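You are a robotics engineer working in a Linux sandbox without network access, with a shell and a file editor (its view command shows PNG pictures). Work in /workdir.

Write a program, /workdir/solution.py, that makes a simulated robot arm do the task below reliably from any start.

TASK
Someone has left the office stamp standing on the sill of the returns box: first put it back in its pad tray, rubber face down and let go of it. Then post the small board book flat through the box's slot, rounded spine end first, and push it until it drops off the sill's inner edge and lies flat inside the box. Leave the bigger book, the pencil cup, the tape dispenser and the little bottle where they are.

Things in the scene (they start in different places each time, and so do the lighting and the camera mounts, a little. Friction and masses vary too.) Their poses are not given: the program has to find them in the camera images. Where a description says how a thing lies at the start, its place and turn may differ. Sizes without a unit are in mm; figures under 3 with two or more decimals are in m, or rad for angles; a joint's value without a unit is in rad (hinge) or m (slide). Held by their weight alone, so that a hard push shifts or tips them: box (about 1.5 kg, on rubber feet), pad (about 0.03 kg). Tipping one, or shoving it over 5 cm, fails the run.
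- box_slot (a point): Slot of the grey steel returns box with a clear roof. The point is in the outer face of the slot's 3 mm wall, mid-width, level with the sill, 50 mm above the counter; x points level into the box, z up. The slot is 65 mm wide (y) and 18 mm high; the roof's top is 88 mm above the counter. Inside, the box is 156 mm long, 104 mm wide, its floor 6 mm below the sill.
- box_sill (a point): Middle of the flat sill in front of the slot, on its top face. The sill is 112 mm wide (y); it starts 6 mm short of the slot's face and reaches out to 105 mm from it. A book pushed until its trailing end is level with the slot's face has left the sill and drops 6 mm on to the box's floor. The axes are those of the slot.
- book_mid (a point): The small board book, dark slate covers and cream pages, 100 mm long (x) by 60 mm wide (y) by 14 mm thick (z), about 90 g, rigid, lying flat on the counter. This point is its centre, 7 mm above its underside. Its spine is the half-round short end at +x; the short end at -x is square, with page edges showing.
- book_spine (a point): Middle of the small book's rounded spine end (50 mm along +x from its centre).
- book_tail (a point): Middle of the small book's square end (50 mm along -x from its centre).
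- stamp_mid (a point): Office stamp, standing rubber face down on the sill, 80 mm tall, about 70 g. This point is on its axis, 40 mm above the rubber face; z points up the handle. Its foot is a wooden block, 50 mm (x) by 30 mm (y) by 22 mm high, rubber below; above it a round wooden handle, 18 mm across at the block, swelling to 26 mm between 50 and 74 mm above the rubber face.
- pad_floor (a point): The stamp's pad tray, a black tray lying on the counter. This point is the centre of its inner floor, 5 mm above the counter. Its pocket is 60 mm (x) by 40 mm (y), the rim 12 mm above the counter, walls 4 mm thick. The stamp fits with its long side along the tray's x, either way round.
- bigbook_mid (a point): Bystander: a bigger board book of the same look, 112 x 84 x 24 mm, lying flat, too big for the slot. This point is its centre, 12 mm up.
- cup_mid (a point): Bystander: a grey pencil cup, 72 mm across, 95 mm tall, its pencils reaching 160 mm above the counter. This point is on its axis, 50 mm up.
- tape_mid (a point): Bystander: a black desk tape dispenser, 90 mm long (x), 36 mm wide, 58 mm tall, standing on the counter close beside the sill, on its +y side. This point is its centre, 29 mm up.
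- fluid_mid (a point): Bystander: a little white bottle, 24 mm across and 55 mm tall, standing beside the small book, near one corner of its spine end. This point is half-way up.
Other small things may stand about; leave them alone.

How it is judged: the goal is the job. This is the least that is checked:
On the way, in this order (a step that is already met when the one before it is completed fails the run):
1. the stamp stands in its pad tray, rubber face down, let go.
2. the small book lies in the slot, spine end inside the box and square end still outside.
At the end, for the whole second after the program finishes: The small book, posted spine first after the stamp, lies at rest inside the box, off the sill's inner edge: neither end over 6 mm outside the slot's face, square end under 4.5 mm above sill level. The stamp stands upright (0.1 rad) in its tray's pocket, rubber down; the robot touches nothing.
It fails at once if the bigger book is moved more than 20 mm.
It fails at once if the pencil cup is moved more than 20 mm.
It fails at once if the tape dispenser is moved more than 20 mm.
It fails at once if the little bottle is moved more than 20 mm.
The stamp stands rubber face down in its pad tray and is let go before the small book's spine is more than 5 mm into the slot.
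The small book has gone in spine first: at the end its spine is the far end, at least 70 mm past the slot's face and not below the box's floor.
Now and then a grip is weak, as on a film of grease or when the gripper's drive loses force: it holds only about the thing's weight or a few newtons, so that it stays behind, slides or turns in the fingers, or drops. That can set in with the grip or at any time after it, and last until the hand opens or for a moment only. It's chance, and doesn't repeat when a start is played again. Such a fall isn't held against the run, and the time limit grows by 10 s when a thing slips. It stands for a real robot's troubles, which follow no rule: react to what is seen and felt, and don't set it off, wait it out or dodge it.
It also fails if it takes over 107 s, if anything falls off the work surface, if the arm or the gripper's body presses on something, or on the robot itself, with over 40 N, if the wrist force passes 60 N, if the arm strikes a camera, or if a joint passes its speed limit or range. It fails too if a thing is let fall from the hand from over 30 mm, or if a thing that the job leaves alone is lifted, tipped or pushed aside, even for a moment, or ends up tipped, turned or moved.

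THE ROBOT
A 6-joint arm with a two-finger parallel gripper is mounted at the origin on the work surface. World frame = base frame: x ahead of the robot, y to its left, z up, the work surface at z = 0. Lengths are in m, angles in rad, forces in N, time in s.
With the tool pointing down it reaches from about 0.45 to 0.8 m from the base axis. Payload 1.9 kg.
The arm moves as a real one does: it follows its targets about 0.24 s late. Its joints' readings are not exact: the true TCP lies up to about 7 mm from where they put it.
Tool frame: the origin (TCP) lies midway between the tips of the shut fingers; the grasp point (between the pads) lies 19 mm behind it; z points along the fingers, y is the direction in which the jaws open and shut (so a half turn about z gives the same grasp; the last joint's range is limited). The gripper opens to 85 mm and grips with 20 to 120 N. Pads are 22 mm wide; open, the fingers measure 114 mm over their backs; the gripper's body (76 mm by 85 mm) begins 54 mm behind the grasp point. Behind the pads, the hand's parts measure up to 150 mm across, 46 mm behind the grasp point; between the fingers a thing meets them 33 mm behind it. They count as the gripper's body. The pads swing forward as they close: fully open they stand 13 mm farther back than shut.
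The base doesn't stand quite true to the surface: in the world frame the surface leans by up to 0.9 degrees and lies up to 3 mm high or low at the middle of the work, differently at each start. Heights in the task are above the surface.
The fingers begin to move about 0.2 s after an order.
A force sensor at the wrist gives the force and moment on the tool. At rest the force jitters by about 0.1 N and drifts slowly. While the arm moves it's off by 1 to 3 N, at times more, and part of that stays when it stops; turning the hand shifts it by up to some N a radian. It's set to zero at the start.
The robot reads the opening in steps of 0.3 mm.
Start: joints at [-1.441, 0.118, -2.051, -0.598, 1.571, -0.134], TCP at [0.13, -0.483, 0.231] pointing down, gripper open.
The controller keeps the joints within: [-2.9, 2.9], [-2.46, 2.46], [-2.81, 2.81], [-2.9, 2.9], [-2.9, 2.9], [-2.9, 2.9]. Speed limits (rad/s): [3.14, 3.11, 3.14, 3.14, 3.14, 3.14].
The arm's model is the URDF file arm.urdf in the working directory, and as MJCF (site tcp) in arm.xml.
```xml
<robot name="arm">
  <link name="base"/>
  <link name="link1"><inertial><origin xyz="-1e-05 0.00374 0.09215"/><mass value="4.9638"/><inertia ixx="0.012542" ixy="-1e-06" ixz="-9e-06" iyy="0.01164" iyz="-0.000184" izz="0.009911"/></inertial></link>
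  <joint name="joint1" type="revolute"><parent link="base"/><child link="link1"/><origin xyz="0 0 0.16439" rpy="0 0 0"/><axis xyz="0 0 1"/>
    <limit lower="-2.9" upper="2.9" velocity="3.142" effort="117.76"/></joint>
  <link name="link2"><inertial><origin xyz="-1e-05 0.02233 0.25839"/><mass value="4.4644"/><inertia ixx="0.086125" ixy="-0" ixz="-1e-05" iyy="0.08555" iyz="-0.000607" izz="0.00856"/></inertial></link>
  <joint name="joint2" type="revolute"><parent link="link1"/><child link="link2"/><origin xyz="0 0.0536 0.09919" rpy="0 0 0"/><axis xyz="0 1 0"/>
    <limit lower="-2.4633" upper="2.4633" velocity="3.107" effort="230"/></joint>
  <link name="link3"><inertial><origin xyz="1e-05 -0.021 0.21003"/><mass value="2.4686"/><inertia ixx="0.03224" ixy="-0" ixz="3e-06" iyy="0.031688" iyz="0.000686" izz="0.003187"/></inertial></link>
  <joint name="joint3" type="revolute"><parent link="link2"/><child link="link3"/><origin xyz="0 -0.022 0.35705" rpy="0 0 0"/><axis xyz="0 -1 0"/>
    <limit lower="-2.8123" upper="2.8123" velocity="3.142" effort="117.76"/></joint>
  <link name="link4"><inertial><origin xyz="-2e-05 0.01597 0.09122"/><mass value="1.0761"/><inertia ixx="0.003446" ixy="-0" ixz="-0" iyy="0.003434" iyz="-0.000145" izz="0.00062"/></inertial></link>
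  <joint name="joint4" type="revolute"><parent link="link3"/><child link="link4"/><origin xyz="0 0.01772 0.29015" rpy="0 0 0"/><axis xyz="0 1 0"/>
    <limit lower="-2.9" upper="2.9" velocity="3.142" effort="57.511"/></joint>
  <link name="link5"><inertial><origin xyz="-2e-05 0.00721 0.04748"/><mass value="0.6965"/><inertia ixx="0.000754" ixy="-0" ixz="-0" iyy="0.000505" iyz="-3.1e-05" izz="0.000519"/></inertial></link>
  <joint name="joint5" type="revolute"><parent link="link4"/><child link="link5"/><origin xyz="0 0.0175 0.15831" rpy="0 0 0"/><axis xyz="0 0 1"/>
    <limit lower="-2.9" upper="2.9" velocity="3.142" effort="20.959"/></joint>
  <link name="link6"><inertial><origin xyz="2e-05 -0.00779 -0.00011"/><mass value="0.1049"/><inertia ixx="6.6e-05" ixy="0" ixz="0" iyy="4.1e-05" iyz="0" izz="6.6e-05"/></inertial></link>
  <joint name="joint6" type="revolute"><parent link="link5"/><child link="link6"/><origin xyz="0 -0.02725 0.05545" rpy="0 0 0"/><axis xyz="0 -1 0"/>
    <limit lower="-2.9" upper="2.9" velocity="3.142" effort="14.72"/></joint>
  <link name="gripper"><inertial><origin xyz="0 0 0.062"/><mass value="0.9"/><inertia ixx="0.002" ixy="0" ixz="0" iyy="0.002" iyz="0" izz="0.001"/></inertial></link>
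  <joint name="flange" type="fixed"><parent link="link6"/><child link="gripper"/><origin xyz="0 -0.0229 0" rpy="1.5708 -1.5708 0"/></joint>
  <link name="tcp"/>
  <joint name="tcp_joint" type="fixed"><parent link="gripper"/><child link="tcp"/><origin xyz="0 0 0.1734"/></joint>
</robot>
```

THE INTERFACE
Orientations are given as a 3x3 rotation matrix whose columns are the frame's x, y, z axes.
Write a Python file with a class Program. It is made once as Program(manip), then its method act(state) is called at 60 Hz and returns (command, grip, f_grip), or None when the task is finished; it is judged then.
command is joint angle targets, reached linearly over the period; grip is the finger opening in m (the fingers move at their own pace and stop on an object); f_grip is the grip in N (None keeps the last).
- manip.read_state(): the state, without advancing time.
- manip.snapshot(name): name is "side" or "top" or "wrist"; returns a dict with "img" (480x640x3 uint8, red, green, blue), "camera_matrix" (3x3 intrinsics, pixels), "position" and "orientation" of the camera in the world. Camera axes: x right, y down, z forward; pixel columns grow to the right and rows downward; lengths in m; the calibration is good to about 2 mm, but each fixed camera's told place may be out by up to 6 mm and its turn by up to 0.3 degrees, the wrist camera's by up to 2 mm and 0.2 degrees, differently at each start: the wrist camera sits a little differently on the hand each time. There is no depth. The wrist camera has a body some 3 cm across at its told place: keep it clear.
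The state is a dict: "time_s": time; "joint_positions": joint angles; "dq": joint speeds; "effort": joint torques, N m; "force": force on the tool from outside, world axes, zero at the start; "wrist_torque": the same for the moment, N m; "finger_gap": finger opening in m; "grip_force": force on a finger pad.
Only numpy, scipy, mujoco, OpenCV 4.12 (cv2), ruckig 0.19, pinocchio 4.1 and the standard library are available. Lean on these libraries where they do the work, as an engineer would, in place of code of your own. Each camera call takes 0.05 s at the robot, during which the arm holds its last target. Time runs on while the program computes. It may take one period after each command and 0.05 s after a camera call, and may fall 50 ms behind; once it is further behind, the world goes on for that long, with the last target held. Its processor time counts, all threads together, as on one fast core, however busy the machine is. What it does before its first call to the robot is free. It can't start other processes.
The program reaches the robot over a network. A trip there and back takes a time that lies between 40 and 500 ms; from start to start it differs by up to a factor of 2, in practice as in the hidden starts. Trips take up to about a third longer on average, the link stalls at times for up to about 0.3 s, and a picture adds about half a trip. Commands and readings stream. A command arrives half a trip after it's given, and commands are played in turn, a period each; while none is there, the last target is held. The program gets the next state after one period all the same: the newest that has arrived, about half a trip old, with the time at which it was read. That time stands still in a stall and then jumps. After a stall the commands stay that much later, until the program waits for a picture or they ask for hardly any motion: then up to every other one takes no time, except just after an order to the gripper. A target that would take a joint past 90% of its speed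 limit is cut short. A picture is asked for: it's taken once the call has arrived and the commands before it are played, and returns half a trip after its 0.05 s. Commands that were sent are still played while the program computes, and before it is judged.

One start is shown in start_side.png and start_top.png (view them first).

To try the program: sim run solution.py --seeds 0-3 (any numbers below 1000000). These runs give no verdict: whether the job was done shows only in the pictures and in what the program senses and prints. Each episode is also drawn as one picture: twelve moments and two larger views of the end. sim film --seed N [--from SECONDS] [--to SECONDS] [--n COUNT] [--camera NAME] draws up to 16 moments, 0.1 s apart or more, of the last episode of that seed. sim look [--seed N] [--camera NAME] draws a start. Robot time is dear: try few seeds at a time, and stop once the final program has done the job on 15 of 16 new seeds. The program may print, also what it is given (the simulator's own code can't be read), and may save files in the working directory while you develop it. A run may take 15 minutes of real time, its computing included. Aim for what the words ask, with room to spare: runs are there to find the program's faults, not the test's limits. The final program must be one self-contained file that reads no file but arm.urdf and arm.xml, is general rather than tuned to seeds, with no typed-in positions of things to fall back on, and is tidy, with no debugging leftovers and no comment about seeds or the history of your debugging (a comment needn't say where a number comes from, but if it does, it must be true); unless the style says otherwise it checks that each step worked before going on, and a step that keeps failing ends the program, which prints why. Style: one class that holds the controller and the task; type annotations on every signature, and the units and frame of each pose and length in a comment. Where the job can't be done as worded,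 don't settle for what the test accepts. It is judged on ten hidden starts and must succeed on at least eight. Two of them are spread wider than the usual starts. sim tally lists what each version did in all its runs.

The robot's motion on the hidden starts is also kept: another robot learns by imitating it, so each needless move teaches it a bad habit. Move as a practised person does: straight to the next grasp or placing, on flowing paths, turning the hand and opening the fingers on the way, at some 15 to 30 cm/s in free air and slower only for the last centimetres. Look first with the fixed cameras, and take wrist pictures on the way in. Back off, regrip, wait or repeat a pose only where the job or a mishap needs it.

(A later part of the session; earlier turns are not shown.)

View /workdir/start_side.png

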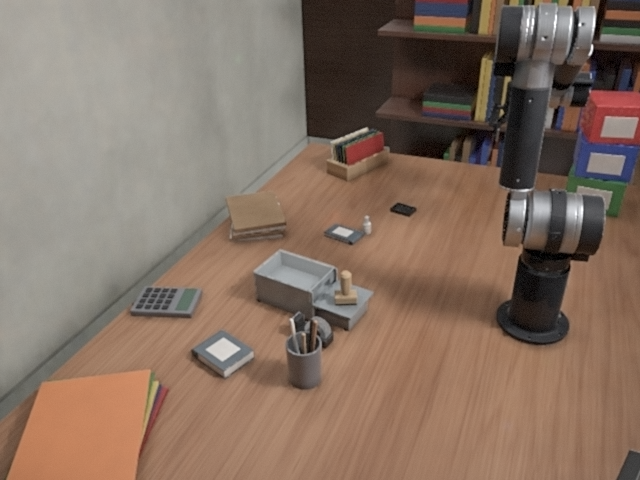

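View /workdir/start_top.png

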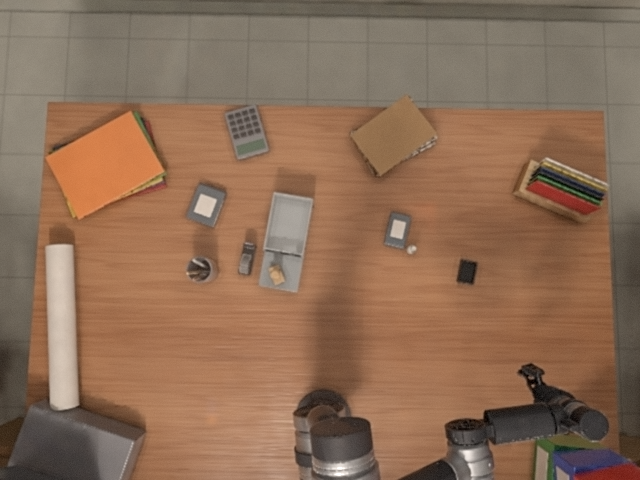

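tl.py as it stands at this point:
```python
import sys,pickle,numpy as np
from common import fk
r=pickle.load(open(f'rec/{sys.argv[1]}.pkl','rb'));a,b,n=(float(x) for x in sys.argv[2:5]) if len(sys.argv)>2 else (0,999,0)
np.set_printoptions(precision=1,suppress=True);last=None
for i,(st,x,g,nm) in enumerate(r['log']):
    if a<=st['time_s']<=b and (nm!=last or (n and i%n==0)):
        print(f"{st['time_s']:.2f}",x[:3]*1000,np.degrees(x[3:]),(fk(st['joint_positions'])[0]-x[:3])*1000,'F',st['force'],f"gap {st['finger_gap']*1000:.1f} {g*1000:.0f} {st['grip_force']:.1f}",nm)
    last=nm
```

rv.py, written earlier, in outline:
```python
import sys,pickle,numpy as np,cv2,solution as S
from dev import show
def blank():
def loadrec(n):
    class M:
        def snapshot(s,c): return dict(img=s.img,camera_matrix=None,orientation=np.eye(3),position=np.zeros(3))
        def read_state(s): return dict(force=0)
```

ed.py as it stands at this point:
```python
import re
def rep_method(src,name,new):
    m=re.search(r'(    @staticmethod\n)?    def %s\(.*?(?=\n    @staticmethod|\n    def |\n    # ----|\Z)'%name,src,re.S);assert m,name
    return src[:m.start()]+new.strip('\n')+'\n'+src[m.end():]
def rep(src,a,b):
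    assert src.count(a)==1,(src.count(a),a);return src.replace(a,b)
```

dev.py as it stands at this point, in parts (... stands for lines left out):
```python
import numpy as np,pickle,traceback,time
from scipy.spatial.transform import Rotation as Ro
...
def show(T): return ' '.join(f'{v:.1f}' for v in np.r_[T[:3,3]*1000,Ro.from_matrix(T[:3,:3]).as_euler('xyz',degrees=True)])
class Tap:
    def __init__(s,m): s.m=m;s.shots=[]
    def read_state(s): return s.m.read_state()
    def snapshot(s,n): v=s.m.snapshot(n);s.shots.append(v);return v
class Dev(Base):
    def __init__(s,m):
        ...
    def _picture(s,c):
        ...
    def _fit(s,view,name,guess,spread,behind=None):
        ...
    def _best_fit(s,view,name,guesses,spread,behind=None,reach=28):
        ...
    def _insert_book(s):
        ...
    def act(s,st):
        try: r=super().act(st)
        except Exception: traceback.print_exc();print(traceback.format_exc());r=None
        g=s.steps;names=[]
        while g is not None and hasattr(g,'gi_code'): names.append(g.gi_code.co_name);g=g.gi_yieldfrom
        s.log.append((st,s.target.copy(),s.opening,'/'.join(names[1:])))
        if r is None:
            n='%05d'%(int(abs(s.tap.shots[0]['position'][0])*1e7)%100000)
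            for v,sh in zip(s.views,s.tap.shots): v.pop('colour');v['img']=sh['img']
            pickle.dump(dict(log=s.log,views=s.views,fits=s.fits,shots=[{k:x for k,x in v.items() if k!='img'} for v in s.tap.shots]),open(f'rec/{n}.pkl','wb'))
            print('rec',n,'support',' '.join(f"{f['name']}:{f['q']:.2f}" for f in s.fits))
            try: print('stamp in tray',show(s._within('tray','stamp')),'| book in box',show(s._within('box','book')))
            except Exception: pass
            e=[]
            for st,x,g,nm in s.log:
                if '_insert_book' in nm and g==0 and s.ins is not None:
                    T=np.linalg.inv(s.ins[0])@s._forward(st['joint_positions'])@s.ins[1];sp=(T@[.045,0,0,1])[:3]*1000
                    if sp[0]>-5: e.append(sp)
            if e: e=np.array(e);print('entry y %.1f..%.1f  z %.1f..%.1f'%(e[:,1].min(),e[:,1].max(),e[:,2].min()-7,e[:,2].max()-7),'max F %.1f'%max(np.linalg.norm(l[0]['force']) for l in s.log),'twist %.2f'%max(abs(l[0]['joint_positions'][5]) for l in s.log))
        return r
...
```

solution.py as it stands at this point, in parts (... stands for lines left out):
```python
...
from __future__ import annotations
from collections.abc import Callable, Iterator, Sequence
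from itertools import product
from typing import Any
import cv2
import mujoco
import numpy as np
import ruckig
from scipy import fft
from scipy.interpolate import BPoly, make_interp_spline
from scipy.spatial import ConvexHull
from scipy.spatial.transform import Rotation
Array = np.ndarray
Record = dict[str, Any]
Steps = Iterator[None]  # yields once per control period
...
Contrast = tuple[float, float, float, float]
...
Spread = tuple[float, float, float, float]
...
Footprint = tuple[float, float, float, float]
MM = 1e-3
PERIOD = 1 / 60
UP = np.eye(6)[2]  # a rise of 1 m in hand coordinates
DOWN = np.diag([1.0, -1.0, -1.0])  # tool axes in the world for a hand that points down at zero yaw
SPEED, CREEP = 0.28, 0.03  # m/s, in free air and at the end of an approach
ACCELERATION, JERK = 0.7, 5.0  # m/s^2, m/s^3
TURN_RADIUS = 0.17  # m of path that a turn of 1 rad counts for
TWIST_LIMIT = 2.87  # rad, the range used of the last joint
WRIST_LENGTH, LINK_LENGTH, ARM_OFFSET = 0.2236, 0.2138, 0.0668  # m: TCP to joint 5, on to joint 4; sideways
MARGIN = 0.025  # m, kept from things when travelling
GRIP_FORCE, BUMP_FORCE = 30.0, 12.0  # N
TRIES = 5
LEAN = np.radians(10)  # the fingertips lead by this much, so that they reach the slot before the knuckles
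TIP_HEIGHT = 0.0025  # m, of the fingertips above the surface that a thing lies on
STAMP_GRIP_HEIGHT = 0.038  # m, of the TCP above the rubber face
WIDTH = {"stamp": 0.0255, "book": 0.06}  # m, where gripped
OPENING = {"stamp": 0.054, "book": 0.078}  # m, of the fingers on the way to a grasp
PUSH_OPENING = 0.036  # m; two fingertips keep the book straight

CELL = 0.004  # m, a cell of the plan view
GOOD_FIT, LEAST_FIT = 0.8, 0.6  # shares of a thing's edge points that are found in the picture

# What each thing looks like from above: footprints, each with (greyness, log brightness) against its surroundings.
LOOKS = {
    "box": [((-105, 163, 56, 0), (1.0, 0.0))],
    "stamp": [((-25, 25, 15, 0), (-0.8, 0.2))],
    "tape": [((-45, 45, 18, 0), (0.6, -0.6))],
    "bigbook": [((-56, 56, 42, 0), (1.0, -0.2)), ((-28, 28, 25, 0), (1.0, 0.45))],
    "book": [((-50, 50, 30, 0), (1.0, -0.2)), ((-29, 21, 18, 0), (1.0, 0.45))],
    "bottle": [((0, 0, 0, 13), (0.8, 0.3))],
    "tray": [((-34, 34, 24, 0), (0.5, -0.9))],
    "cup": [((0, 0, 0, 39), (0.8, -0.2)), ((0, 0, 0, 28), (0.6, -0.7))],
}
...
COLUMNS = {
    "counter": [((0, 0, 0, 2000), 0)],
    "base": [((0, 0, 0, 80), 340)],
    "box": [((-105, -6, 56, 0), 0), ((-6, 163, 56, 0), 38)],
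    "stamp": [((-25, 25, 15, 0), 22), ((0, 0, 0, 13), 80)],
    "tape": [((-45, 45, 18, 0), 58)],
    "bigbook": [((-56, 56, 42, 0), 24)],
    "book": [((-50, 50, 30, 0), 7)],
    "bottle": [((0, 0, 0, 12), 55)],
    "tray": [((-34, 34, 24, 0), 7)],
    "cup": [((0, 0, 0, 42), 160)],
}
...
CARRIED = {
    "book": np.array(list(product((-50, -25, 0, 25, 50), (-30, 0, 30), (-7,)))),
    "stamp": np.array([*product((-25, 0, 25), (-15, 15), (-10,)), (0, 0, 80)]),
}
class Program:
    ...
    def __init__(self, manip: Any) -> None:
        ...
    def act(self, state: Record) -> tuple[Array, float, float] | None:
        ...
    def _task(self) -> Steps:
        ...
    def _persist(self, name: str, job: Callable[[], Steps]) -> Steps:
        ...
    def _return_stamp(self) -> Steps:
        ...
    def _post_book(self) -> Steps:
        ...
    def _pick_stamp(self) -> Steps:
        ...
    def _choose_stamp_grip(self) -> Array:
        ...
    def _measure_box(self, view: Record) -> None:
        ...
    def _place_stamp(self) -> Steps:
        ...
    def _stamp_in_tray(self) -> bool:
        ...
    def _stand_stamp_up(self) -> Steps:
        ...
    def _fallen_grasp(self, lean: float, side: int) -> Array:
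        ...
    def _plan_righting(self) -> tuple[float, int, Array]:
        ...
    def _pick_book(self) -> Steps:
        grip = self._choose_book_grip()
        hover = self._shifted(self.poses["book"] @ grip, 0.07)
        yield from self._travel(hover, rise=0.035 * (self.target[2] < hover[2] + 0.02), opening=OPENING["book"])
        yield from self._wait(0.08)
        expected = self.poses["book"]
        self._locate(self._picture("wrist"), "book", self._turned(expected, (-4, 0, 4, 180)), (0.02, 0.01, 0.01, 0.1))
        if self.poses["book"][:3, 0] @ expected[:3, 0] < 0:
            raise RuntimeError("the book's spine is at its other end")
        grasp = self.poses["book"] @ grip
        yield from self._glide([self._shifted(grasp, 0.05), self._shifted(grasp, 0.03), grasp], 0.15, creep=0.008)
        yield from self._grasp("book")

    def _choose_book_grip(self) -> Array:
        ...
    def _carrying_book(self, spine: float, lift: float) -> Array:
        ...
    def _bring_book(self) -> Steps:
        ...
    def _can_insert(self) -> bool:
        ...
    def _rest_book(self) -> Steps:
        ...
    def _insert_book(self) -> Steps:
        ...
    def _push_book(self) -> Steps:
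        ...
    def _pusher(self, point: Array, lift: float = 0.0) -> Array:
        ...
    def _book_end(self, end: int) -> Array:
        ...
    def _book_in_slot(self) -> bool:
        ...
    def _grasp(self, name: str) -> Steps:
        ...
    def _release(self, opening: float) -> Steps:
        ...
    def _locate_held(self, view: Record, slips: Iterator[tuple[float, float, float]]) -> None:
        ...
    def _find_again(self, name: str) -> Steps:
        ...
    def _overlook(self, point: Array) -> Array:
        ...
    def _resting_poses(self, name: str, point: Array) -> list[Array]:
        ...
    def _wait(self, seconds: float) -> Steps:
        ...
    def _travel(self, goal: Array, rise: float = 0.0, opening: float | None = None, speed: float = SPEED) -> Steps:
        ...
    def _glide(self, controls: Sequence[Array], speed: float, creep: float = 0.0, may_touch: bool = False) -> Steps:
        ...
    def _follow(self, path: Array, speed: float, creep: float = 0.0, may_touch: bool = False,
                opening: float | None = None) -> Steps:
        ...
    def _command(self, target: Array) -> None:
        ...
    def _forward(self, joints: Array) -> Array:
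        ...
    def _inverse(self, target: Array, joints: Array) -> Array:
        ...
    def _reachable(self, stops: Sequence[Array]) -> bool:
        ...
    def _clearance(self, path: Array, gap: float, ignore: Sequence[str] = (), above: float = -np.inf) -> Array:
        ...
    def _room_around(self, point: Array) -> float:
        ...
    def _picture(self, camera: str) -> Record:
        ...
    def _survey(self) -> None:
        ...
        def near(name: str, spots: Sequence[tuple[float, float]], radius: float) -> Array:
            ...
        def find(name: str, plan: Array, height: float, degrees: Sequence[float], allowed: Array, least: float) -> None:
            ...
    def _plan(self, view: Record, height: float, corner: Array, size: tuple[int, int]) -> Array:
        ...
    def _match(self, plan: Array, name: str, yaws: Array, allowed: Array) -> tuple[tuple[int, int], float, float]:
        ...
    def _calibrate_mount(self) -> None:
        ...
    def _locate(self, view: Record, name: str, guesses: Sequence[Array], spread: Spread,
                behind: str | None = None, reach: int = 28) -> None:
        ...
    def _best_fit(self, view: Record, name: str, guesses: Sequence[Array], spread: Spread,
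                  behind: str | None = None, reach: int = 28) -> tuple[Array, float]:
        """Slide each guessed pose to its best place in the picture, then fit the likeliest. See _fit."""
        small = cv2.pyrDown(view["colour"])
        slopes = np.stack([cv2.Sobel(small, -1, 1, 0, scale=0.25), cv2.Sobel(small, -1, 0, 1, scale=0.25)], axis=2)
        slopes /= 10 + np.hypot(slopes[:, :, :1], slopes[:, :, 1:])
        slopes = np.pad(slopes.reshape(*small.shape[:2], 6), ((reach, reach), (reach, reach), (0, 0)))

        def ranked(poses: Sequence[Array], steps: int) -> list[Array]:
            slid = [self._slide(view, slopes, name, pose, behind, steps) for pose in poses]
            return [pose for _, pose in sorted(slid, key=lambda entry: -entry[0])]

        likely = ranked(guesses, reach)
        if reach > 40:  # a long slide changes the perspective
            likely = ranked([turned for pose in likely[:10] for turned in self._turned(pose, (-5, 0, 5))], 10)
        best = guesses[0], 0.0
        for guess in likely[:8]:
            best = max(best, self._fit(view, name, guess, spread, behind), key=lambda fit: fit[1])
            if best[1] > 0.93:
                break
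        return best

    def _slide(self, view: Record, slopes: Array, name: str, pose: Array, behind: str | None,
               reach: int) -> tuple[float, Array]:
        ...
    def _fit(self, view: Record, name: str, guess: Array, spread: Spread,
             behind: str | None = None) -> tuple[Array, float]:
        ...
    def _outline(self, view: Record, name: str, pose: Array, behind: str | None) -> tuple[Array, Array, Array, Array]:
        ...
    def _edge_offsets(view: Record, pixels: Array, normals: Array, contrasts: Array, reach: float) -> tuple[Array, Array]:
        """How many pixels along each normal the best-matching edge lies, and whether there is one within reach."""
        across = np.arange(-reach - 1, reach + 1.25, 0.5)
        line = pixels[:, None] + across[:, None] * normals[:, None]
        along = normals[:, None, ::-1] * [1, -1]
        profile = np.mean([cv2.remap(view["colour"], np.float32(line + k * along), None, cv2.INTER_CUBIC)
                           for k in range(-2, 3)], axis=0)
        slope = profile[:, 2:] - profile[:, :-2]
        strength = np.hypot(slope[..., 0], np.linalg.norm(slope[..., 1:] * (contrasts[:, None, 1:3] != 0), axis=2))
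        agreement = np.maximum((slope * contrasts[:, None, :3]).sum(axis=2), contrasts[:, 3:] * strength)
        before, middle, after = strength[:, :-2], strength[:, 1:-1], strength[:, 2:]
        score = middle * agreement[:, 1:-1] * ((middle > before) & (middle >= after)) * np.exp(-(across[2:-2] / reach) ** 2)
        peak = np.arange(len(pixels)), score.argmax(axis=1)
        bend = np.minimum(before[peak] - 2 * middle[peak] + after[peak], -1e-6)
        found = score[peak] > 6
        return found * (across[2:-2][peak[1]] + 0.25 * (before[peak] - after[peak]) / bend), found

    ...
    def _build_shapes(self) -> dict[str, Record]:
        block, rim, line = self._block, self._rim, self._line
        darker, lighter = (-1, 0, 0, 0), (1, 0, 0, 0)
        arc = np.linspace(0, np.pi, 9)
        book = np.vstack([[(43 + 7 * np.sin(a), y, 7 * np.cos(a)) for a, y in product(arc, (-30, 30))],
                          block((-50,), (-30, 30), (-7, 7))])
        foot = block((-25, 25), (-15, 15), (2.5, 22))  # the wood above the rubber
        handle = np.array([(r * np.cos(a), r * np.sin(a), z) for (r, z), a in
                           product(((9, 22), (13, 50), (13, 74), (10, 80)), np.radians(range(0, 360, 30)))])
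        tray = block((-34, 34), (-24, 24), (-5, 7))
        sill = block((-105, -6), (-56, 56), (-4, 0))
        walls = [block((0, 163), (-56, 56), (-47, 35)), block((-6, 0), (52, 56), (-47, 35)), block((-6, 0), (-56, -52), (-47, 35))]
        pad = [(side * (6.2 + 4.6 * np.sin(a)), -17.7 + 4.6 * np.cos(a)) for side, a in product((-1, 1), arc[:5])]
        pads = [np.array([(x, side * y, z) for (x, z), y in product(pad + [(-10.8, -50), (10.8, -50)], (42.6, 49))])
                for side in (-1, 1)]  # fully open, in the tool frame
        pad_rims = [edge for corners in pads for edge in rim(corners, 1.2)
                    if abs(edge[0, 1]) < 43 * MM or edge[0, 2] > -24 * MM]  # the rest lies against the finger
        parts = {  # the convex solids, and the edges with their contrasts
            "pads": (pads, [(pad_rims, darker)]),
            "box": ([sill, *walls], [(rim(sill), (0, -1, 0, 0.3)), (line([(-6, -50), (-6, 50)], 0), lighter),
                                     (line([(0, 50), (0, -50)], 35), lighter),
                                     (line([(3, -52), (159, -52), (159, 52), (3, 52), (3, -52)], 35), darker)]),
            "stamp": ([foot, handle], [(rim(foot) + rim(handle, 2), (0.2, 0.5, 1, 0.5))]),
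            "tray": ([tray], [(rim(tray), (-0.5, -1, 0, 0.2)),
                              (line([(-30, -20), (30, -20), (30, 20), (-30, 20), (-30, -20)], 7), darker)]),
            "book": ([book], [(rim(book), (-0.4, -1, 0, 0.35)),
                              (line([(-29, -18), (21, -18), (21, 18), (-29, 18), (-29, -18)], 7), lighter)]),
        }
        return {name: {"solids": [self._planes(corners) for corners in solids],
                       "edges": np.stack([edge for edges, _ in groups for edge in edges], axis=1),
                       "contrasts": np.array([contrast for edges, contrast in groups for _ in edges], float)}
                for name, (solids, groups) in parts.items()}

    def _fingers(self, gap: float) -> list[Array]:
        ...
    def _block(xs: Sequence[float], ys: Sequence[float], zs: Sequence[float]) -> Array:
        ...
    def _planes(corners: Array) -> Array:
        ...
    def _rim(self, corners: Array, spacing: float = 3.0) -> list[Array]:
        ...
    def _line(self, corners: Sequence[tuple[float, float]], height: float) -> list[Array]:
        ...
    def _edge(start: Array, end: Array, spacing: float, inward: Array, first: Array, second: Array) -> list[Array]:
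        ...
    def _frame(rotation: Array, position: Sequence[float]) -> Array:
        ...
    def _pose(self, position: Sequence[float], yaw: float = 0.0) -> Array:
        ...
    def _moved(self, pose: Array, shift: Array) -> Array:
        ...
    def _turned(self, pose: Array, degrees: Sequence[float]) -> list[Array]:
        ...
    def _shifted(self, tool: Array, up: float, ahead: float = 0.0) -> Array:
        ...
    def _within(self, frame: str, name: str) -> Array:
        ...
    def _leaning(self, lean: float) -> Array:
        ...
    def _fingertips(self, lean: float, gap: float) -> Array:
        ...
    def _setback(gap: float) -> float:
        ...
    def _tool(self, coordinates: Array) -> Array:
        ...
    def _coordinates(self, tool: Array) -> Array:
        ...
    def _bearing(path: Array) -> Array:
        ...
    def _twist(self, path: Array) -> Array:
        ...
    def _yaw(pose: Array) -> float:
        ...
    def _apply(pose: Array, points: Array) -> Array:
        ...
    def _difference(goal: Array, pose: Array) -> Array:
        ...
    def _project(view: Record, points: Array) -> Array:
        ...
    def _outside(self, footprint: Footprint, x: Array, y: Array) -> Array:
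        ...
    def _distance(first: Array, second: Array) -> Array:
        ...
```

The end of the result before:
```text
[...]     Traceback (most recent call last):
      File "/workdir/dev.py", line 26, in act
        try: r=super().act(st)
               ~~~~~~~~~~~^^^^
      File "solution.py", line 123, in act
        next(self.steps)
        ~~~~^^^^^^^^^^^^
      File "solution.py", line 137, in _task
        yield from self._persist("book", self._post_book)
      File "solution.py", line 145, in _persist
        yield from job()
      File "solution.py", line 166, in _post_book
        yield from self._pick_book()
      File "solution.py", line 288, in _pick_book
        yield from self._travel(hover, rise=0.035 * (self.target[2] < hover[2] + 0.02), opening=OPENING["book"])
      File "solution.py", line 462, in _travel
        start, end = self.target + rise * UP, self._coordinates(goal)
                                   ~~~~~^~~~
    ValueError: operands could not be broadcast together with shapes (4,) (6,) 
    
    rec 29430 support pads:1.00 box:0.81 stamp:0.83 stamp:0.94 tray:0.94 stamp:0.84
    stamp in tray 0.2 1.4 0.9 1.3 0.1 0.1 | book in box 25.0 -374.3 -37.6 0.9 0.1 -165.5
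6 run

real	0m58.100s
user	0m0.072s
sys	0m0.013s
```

```bash
cd /workdir; sed -i 's/self.target\[2\] < hover\[2\] + 0.02/self.target[2] < hover[2, 3] + 0.02/' solution.py; sed -i 's/except Exception: traceback.print_exc();print(traceback.format_exc());r=None/except Exception: print(traceback.format_exc()[-500:]);r=None/' dev.py
python tl.py 61211 5.8 8.2 5; python - <<'E'
import pickle,numpy as np
r=pickle.load(open('rec/29430.pkl','rb'));F=np.array([np.linalg.norm(l[0]['force']) for l in r['log']]);i=F.argmax();print(r['log'][i][0]['time_s'],r['log'][i][3],F[i-6:i+10].round(1))
E
cat > mv.py <<'E'
from rv import *
p=blank();ims=[];s=1.5
for a in sys.argv[1:]:
    n,k=a.split(':');k=int(k);r=loadrec(n);v=r['views'][k];im=cv2.resize(v['img'],None,fx=s,fy=s,interpolation=cv2.INTER_CUBIC)
    for f in r['fits']:
        if f['k']==k: p.poses=f['poses'];print(a,round(v['t'],1),f['name'],round(f['q'],2),'|',show(f['pose']),'| guess',show(f['guess']));overlay(p,im,v,f['name'],f['pose'],f['behind'],s)
    ims.append(im)
if len(ims)%2: ims.append(ims[0]*0)
cv2.imwrite('out/z.png',np.vstack([np.hstack(ims[i:i+2]) for i in range(0,len(ims),2)])[...,::-1])
E
python mv.py 91228:3 91228:4 95238:2 29430:2 76887:4 61211:4
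```

View /workdir/out/z.png

```text
5.81 [591.4 110.9  91.5] [-32.6   0.    1. ] [0.3 0.7 4.6] F [-0.4 -0.7  0.7] gap 54.1 0 0.0 _persist/_return_stamp/_pick_stamp/_grasp
5.89 [591.4 110.9  91.5] [-32.6   0.    1. ] [0.2 0.3 2.3] F [-0.5 -0.5  0.1] gap 54.1 0 0.0 _persist/_return_stamp/_pick_stamp/_grasp
5.97 [591.4 110.9  91.5] [-32.6   0.    1. ] [0.1 0.1 1.1] F [-0.3 -0.4 -0.1] gap 54.1 0 0.0 _persist/_return_stamp/_pick_stamp/_grasp
6.07 [591.4 110.9  91.5] [-32.6   0.    1. ] [0.1 0.  0.7] F [-0.2 -0.5 -0.1] gap 43.2 0 0.0 _persist/_return_stamp/_pick_stamp/_grasp
6.14 [591.4 110.9  91.5] [-32.6   0.    1. ] [0.2 0.  0.5] F [-0.2 -0.1 -0.1] gap 31.9 0 0.0 _persist/_return_stamp/_pick_stamp/_grasp
6.19 [591.4 110.9  91.5] [-32.6   0.    1. ] [ 0.2 -0.   0.5] F [-1.7 -2.8  3.2] gap 25.2 0 31.3 _persist/_return_stamp/_place_stamp/_travel/_follow
6.22 [591.4 110.9  91.6] [-32.6   0.    1. ] [ 0.3 -0.1  0.4] F [-1.7 -1.3  2. ] gap 25.2 0 29.3 _persist/_return_stamp/_place_stamp/_travel/_follow
6.31 [591.4 110.9  93.5] [-32.6   0.    1. ] [ 0.3 -0.1 -1.4] F [-1.4 -0.9  1.6] gap 25.2 0 29.3 _persist/_return_stamp/_place_stamp/_travel/_follow
6.39 [591.4 110.9  99.6] [-32.6   0.    1. ] [ 0.3 -0.1 -7.6] F [-0.7 -0.8  0.5] gap 25.2 0 29.4 _persist/_return_stamp/_place_stamp/_travel/_follow
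6.48 [591.3 111.1 110.6] [-32.6   0.    1. ] [  0.3  -0.3 -18.8] F [-0.7 -0.9  0.5] gap 25.9 0 7.0 _persist/_return_stamp/_place_stamp/_travel/_follow
6.56 [588.1 117.8 123.3] [-33.7   0.    1. ] [  3.5  -7.1 -31.6] F [-0.7 -0.9  0.2] gap 25.9 0 3.9 _persist/_return_stamp/_place_stamp/_travel/_follow
6.64 [580.3 134.  129.3] [-36.2   0.    0.9] [ 11.1 -23.3 -37.5] F [ 0.4 -0.  -0.3] gap 25.9 0 3.7 _persist/_return_stamp/_place_stamp/_travel/_follow
6.72 [571.2 153.1 131.8] [-39.2   0.    0.8] [ 18.2 -42.4 -37.9] F [-0.5 -1.  -0.2] gap 25.9 0 3.0 _persist/_return_stamp/_place_stamp/_travel/_follow
6.80 [561.9 172.4 132.8] [-42.2   0.    0.7] [ 26.4 -61.9 -32.2] F [-0.9 -0.9 -1.4] gap 25.6 0 1.5 _persist/_return_stamp/_place_stamp/_travel/_follow
6.89 [552.6 191.9 133.1] [-45.2   0.    0.6] [ 35.3 -77.5 -19.3] F [ 0.6 -1.  -1.2] gap 25.6 0 3.4 _persist/_return_stamp/_place_stamp/_travel/_follow
6.97 [543.3 211.3 133. ] [-48.3   0.    0.5] [ 42.2 -86.   -8.6] F [ 0.5 -1.  -0.5] gap 25.2 0 3.7 _persist/_return_stamp/_place_stamp/_travel/_follow
7.06 [534.  230.7 132.4] [-51.3   0.    0.5] [ 45.7 -89.7  -1.8] F [-0.3 -0.2  1.6] gap 19.3 54 0.0 _persist/_return_stamp/_place_stamp/_travel/_follow
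7.14 [525.  249.4 131.5] [-54.2   0.    0.4] [ 46.1 -90.5   1.5] F [-1.6 -0.6 -0.1] gap 5.6 54 0.0 _persist/_return_stamp/_place_stamp/_travel/_follow
7.22 [517.4 265.2 130.3] [-56.7   0.    0.3] [ 44.7 -87.8   3.8] F [-0.6 -1.2  0.8] gap 0.0 54 0.0 _persist/_return_stamp/_place_stamp/_travel/_follow
7.31 [511.7 277.1 129.2] [-58.5   0.    0.2] [ 41.1 -80.6   5.1] F [-1.1 -0.4  0.1] gap 0.0 54 0.0 _persist/_return_stamp/_place_stamp/_travel/_follow
7.39 [508.  284.9 128.3] [-59.8   0.    0.2] [ 35.4 -69.2   5.6] F [ 1.5 -3.   0.2] gap 0.0 54 0.0 _persist/_return_stamp/_place_stamp/_travel/_follow
7.48 [506.2 288.7 127.8] [-60.4   0.    0.2] [ 27.2 -52.7   5.1] F [ 1.2 -0.   0. ] gap 11.0 54 0.0 _persist/_return_stamp/_place_stamp/_travel/_follow
7.57 [505.8 289.5 127.7] [-60.5   0.    0.2] [ 19.6 -37.1   4.9] F [-0.6 -0.3  0.1] gap 23.2 54 0.0 _persist/_return_stamp/_place_stamp/_travel/_follow
7.61 [505.8 289.5 127.7] [-60.5   0.    0.2] [ 16.1 -30.    4.9] F [ 0.  -1.2 -0.3] gap 29.5 54 0.0 _persist/_find_again/_wait
7.64 [505.8 289.5 127.7] [-60.5   0.    0.2] [ 13.5 -24.9   4.9] F [-0.1 -0.2 -0.1] gap 34.5 54 0.0 _persist/_find_again/_wait
7.72 [505.8 289.5 127.7] [-60.5   0.    0.2] [  8.2 -14.8   4.6] F [ 0.4  0.3 -0.7] gap 46.8 54 0.0 _persist/_find_again/_wait
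7.81 [505.8 289.5 127.7] [-60.5   0.    0.2] [ 4.7 -8.3  3.8] F [-0.4  0.3  0. ] gap 53.8 54 0.0 _persist/_find_again/_wait
7.90 [505.8 289.5 127.7] [-60.5   0.    0.2] [ 2.7 -4.6  2.9] F [0.7 0.4 0. ] gap 54.1 54 0.0 _persist/_find_again/_wait
7.97 [505.8 289.5 127.7] [-60.5   0.    0.2] [ 1.7 -2.9  1.9] F [0.2 0.4 0. ] gap 54.1 54 0.0 _persist/_find_again/_wait
8.06 [505.8 289.5 127.7] [-60.5   0.    0.2] [ 1.  -1.8  1.1] F [0.3 0.3 0. ] gap 54.1 54 0.0 _persist/_find_again/_wait
8.11 [505.8 289.5 127.7] [-60.5   0.    0.2] [ 0.7 -1.4  0.7] F [ 0.3 -0.2 -0.1] gap 54.1 54 0.0 _persist/_find_again/_travel/_follow
9.4917  [ 8.5  8.9  9.7 10.5 10.5 10.7 11.1]
91228:3 8.9 stamp 0.98 | 331.1 -393.2 64.1 1.4 -0.2 179.3 | guess 331.2 -391.9 63.9 -0.5 -0.0 179.5
91228:3 8.9 tray 0.97 | 329.5 -395.3 11.8 0.2 0.0 178.5 | guess 331.4 -388.4 11.1 0.0 0.0 180.0
91228:4 10.6 stamp 0.68 | 330.8 -401.0 13.0 -0.3 0.0 178.8 | guess 329.5 -395.3 12.3 0.2 0.0 178.5
95238:2 4.0 box 0.76 | 626.9 13.2 53.1 0.3 -0.5 3.5 | guess 624.0 8.0 50.0 0.0 0.0 4.0
95238:2 4.0 stamp 0.94 | 568.2 12.4 52.6 -0.0 -0.6 45.7 | guess 566.9 13.7 52.6 -0.1 -0.6 42.5
29430:2 4.2 box 0.81 | 519.6 127.4 56.0 0.8 0.3 -10.5 | guess 516.0 124.0 50.0 0.0 0.0 -10.0
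29430:2 4.2 stamp 0.83 | 465.3 141.4 56.3 0.6 -0.6 59.1 | guess 463.8 140.0 56.3 0.6 -0.6 57.5
76887:4 10.8 stamp 0.68 | 482.6 -396.8 10.8 -0.5 -1.0 27.5 | guess 482.2 -396.7 10.1 -0.2 0.0 28.2
61211:4 10.2 stamp 1.0 | 590.5 122.2 55.5 0.8 -0.4 -6.2 | guess 579.6 140.9 54.0 0.0 0.0 180.0
```

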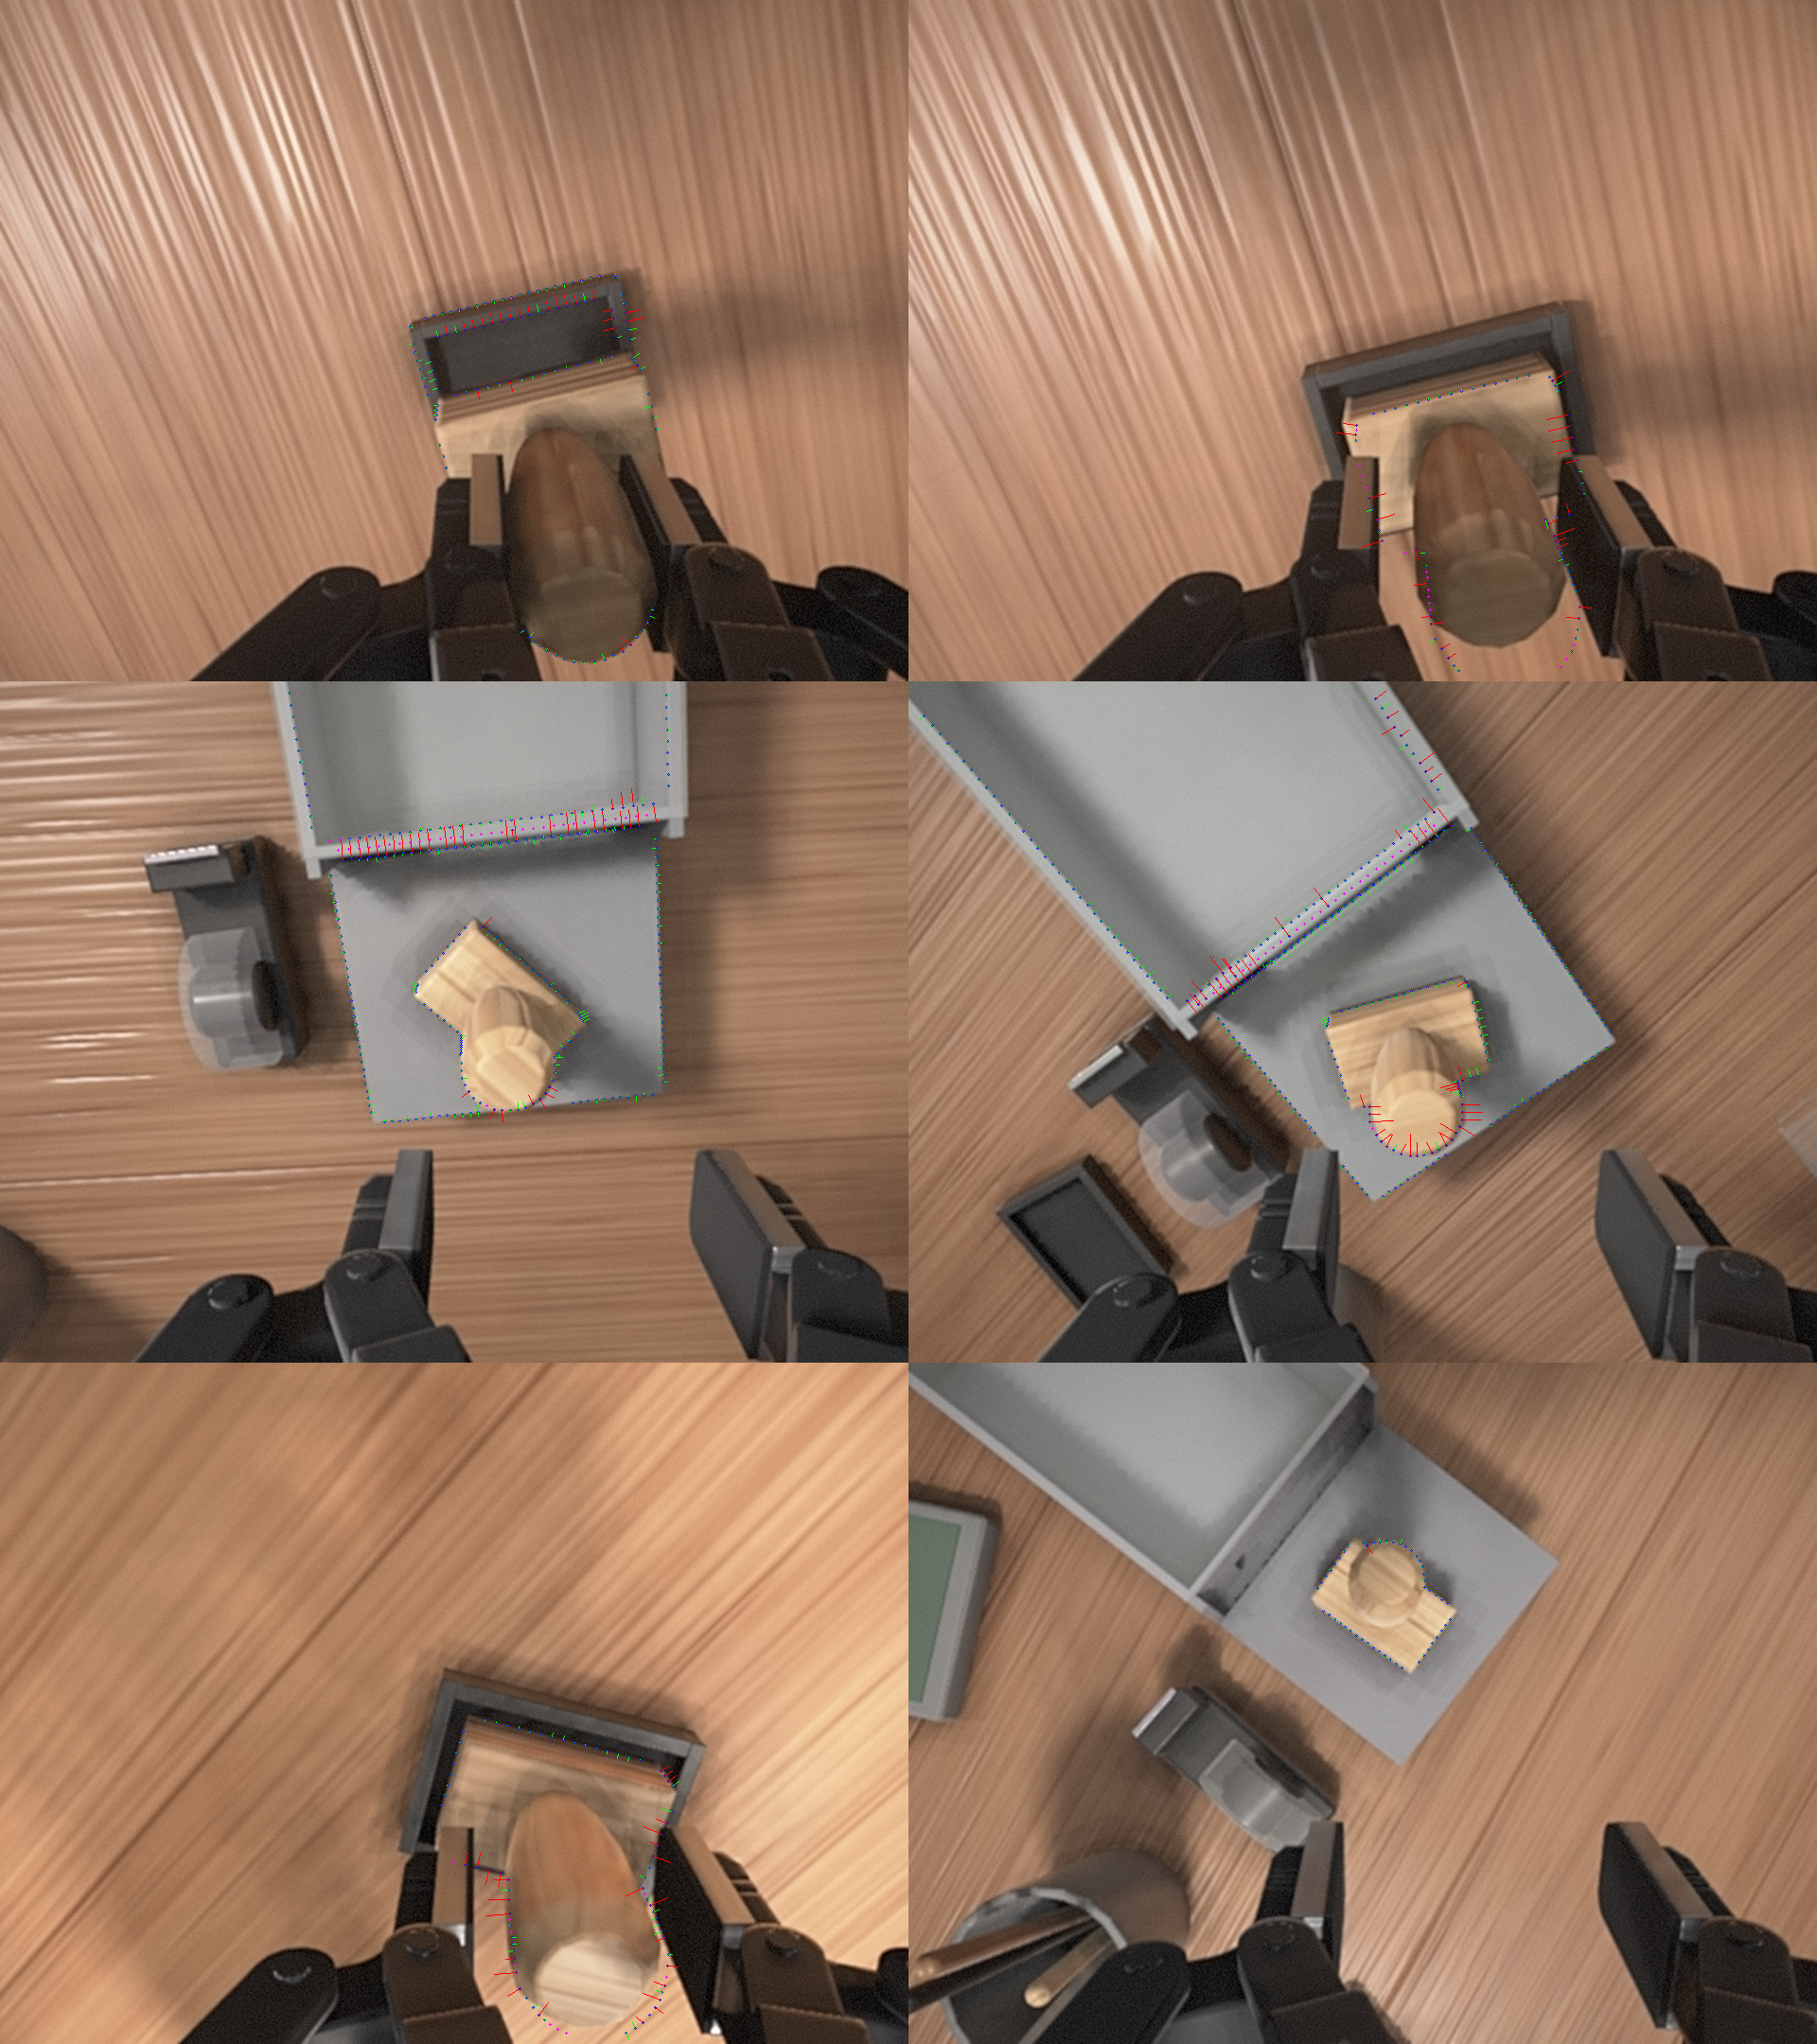

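```bash
cd /workdir; python - <<'E'
from rv import *
p=blank();o=[]
for n,k,box in(('95238',2,(200,70,500,150)),('30371',6,(190,60,490,140)),('36465',2,(250,105,550,185))):
    r=loadrec(n);v=r['views'][k];f=[f for f in r['fits'] if f['k']==k and f['name']=='box'][0];T=f['pose'];s=6
    print(show(np.linalg.inv(T)@v['pose']))
    im=cv2.resize(v['img'][box[1]:box[3],box[0]:box[2]],None,fx=s,fy=s,interpolation=cv2.INTER_CUBIC)
    for j,(x,z,c) in enumerate(((-6,0,(255,0,0)),(0,35,(0,255,0)),(3,35,(0,0,255)),(0,38,(255,255,0)),(-6,35,(0,255,255)),(0,-6,(255,0,255)))):
        for y in (-56,-52,-30+2*j,0+2*j,30+2*j,52,56):
            u=p._project(v,p._apply(T,np.array([x,y,z])/1e3));cv2.circle(im,tuple(((u+.5-box[:2])*s-.5).round().astype(int).tolist()),2,c,-1)
    o.append(im)
cv2.imwrite('out/z.png',np.vstack(o)[...,::-1])
E
```

View /workdir/out/z.png

```text
15.2 4.7 260.1 161.4 -0.3 -96.3
-20.4 16.7 183.4 171.4 0.1 -87.3
23.2 27.9 259.5 161.8 -0.6 -86.2
```

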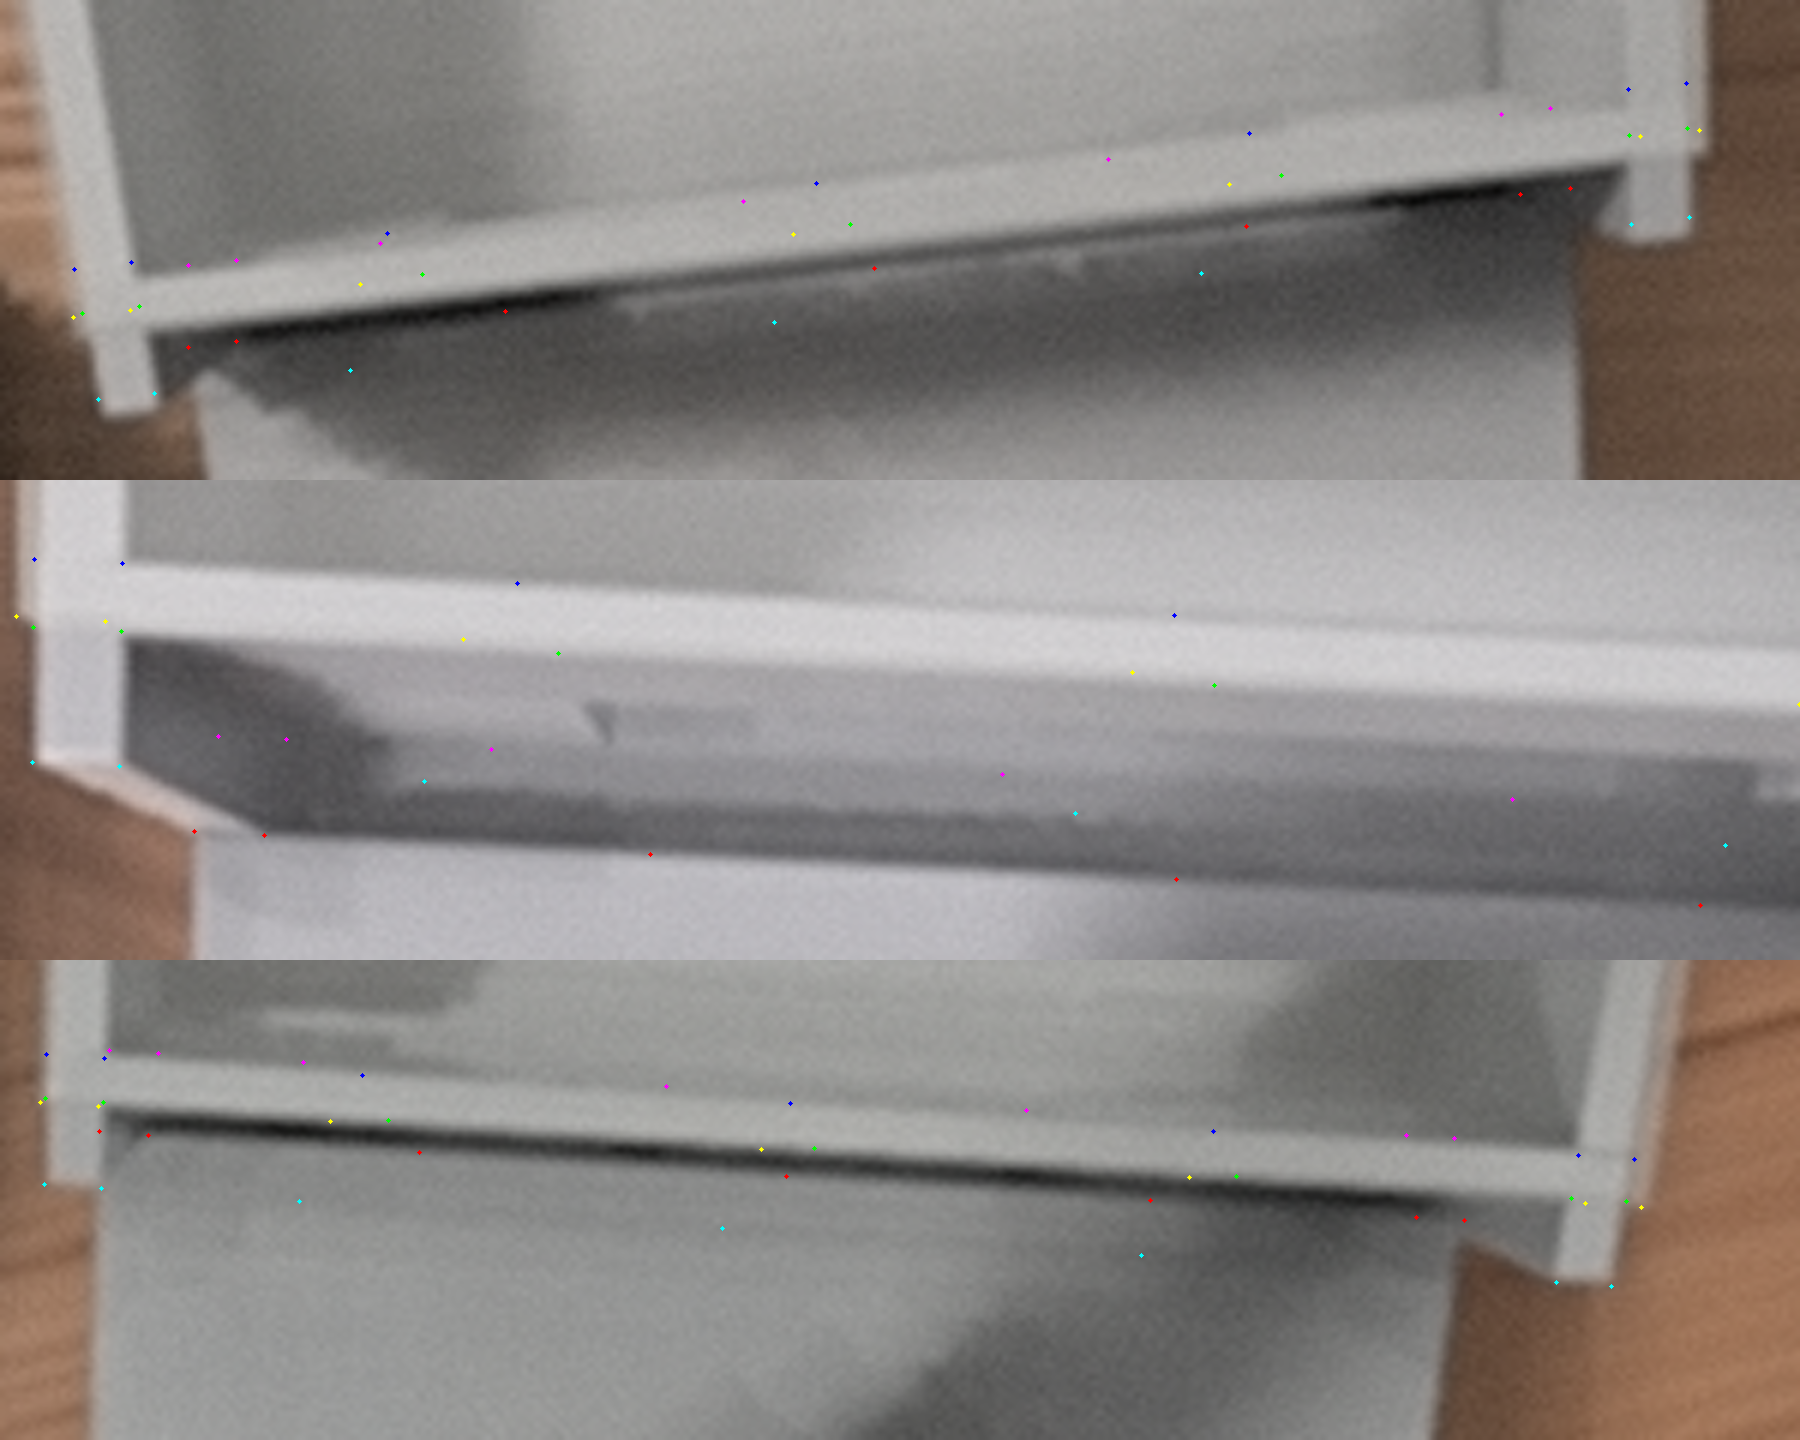

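```bash
cd /workdir; python - <<'E'
from ed import *
s=open('solution.py').read()
s=rep(s,'''[(rim(sill), (0, -1, 0, 0.3)), (line([(-6, -50), (-6, 50)], 0), lighter),
''','''[(line([(-6, 56), (-105, 56), (-105, -56), (-6, -56)], 0), (0, -1, 0, 0.3)),
                                     (line([(-6, -50), (-6, 50)], 0), (1, 0, 0, 0.5)),
''')
s=rep(s,"found = score[peak] > 6","found = score[peak] > EDGE_STRENGTH")
s=rep(s,"GOOD_FIT, LEAST","EDGE_STRENGTH = 6\nGOOD_FIT, LEAST")
s=rep(s,"for guess in likely[:8]:","for guess in likely[:8] + list(guesses[:1]):")
open('solution.py','w').write(s)
E
cat > t6.py <<'E'
from rv import *
import glob
p=blank();rng=np.random.default_rng(0)
R={n[4:9]:loadrec(n[4:9]) for n in glob.glob('rec/*.pkl')}
for th in (6,15,30,60):
    S.EDGE_STRENGTH=th;good={};bad={}
    for n,r in R.items():
        for f in r['fits'][1:]:
            if f['q']==0: continue
            p.poses=f['poses'];v=r['views'][f['k']];key=(f['name'],f['k'] if f['k']<5 else 9)
            T,q=p._fit(v,f['name'],f['poses']['stamp'] if key==('stamp',4) and n=='91228' else f['pose'],f['spread'],f['behind']);good.setdefault(key,[]).append(q)
            for i in range(3):
                a=rng.uniform(0,6.3);g=p._moved(T,np.array([np.cos(a),np.sin(a),0])*rng.uniform(.006,.02))@p._pose([0,0,0],rng.normal()*.15)
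                T2,q2=p._fit(v,f['name'],g,f['spread'],f['behind'])
                if np.linalg.norm((T2-T)[:3,3])>.004: bad.setdefault(key,[]).append(q2)
    print(th)
    for k in sorted(good): print('  ',k,np.sort(good[k])[:4].round(2),np.sort(bad.get(k,[0]))[-3:].round(2))
E
python t6.py
```

```text
6
   ('book', 9) [0.86 0.92 0.92 0.92] [0.41 0.42 0.65]
   ('box', 2) [0.82 0.83 0.94 0.94] [0.49 0.58 0.65]
   ('box', 9) [0.96 1.  ] [0.22 0.29 0.29]
   ('stamp', 2) [0.83 0.9  0.93 0.96] [0.58 0.59 0.62]
   ('stamp', 3) [0.86 0.9  0.91 0.91] [0.7  0.71 0.82]
   ('stamp', 4) [0.72 0.72 0.82 0.85] [0.65 0.67 0.69]
   ('stamp', 9) [0.88 0.91 0.97] [0.62 0.66 0.7 ]
   ('tray', 3) [0.91 0.94 0.96 0.97] [0.54 0.62 0.65]
   ('tray', 9) [1.] [0.32 0.33 0.47]
15
   ('book', 9) [0.72 0.75 0.78 0.86] [0.49 0.5  0.64]
   ('box', 2) [0.8  0.82 0.9  0.94] [0.4  0.43 0.53]
   ('box', 9) [0.96 1.  ] [0.14 0.15 0.15]
   ('stamp', 2) [0.83 0.9  0.93 0.95] [0.43 0.46 0.6 ]
   ('stamp', 3) [0.8  0.86 0.91 0.91] [0.54 0.59 0.64]
   ('stamp', 4) [0.72 0.74 0.82 0.83] [0.53 0.55 0.63]
   ('stamp', 9) [0.88 0.9  0.97] [0.51 0.52 0.59]
   ('tray', 3) [0.88 0.91 0.92 0.97] [0.6  0.62 0.71]
   ('tray', 9) [1.] [0.34 0.37 0.66]
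30
   ('book', 9) [0.56 0.65 0.66 0.74] [0.44 0.44 0.5 ]
   ('box', 2) [0.78 0.8  0.85 0.94] [0.55 0.62 0.62]
   ('box', 9) [0.96 1.  ] [0.11 0.14 0.21]
   ('stamp', 2) [0.83 0.88 0.92 0.93] [0.3  0.31 0.31]
   ('stamp', 3) [0.8  0.82 0.84 0.89] [0.33 0.4  0.71]
   ('stamp', 4) [0.71 0.74 0.77 0.81] [0.43 0.68 0.69]
   ('stamp', 9) [0.88 0.9  0.97] [0.3  0.3  0.33]
   ('tray', 3) [0.76 0.87 0.88 0.94] [0.35 0.5  0.5 ]
   ('tray', 9) [0.96] [0.35 0.41 0.73]
60
   ('book', 9) [0.45 0.48 0.55 0.66] [0.39 0.52 0.54]
   ('box', 2) [0.74 0.78 0.79 0.93] [0.51 0.51 0.52]
   ('box', 9) [0.96 1.  ] [0.06 0.07 0.09]
   ('stamp', 2) [0.81 0.85 0.86 0.93] [0.32 0.33 0.37]
   ('stamp', 3) [0.77 0.78 0.82 0.82] [0.29 0.36 0.49]
   ('stamp', 4) [0.68 0.7  0.74 0.76] [0.34 0.36 0.41]
   ('stamp', 9) [0.83 0.92 0.97] [0.33 0.35 0.37]
   ('tray', 3) [0.65 0.66 0.77 0.8 ] [0.6  0.6  0.67]
   ('tray', 9) [0.8] [0.03 0.21 0.24]
```

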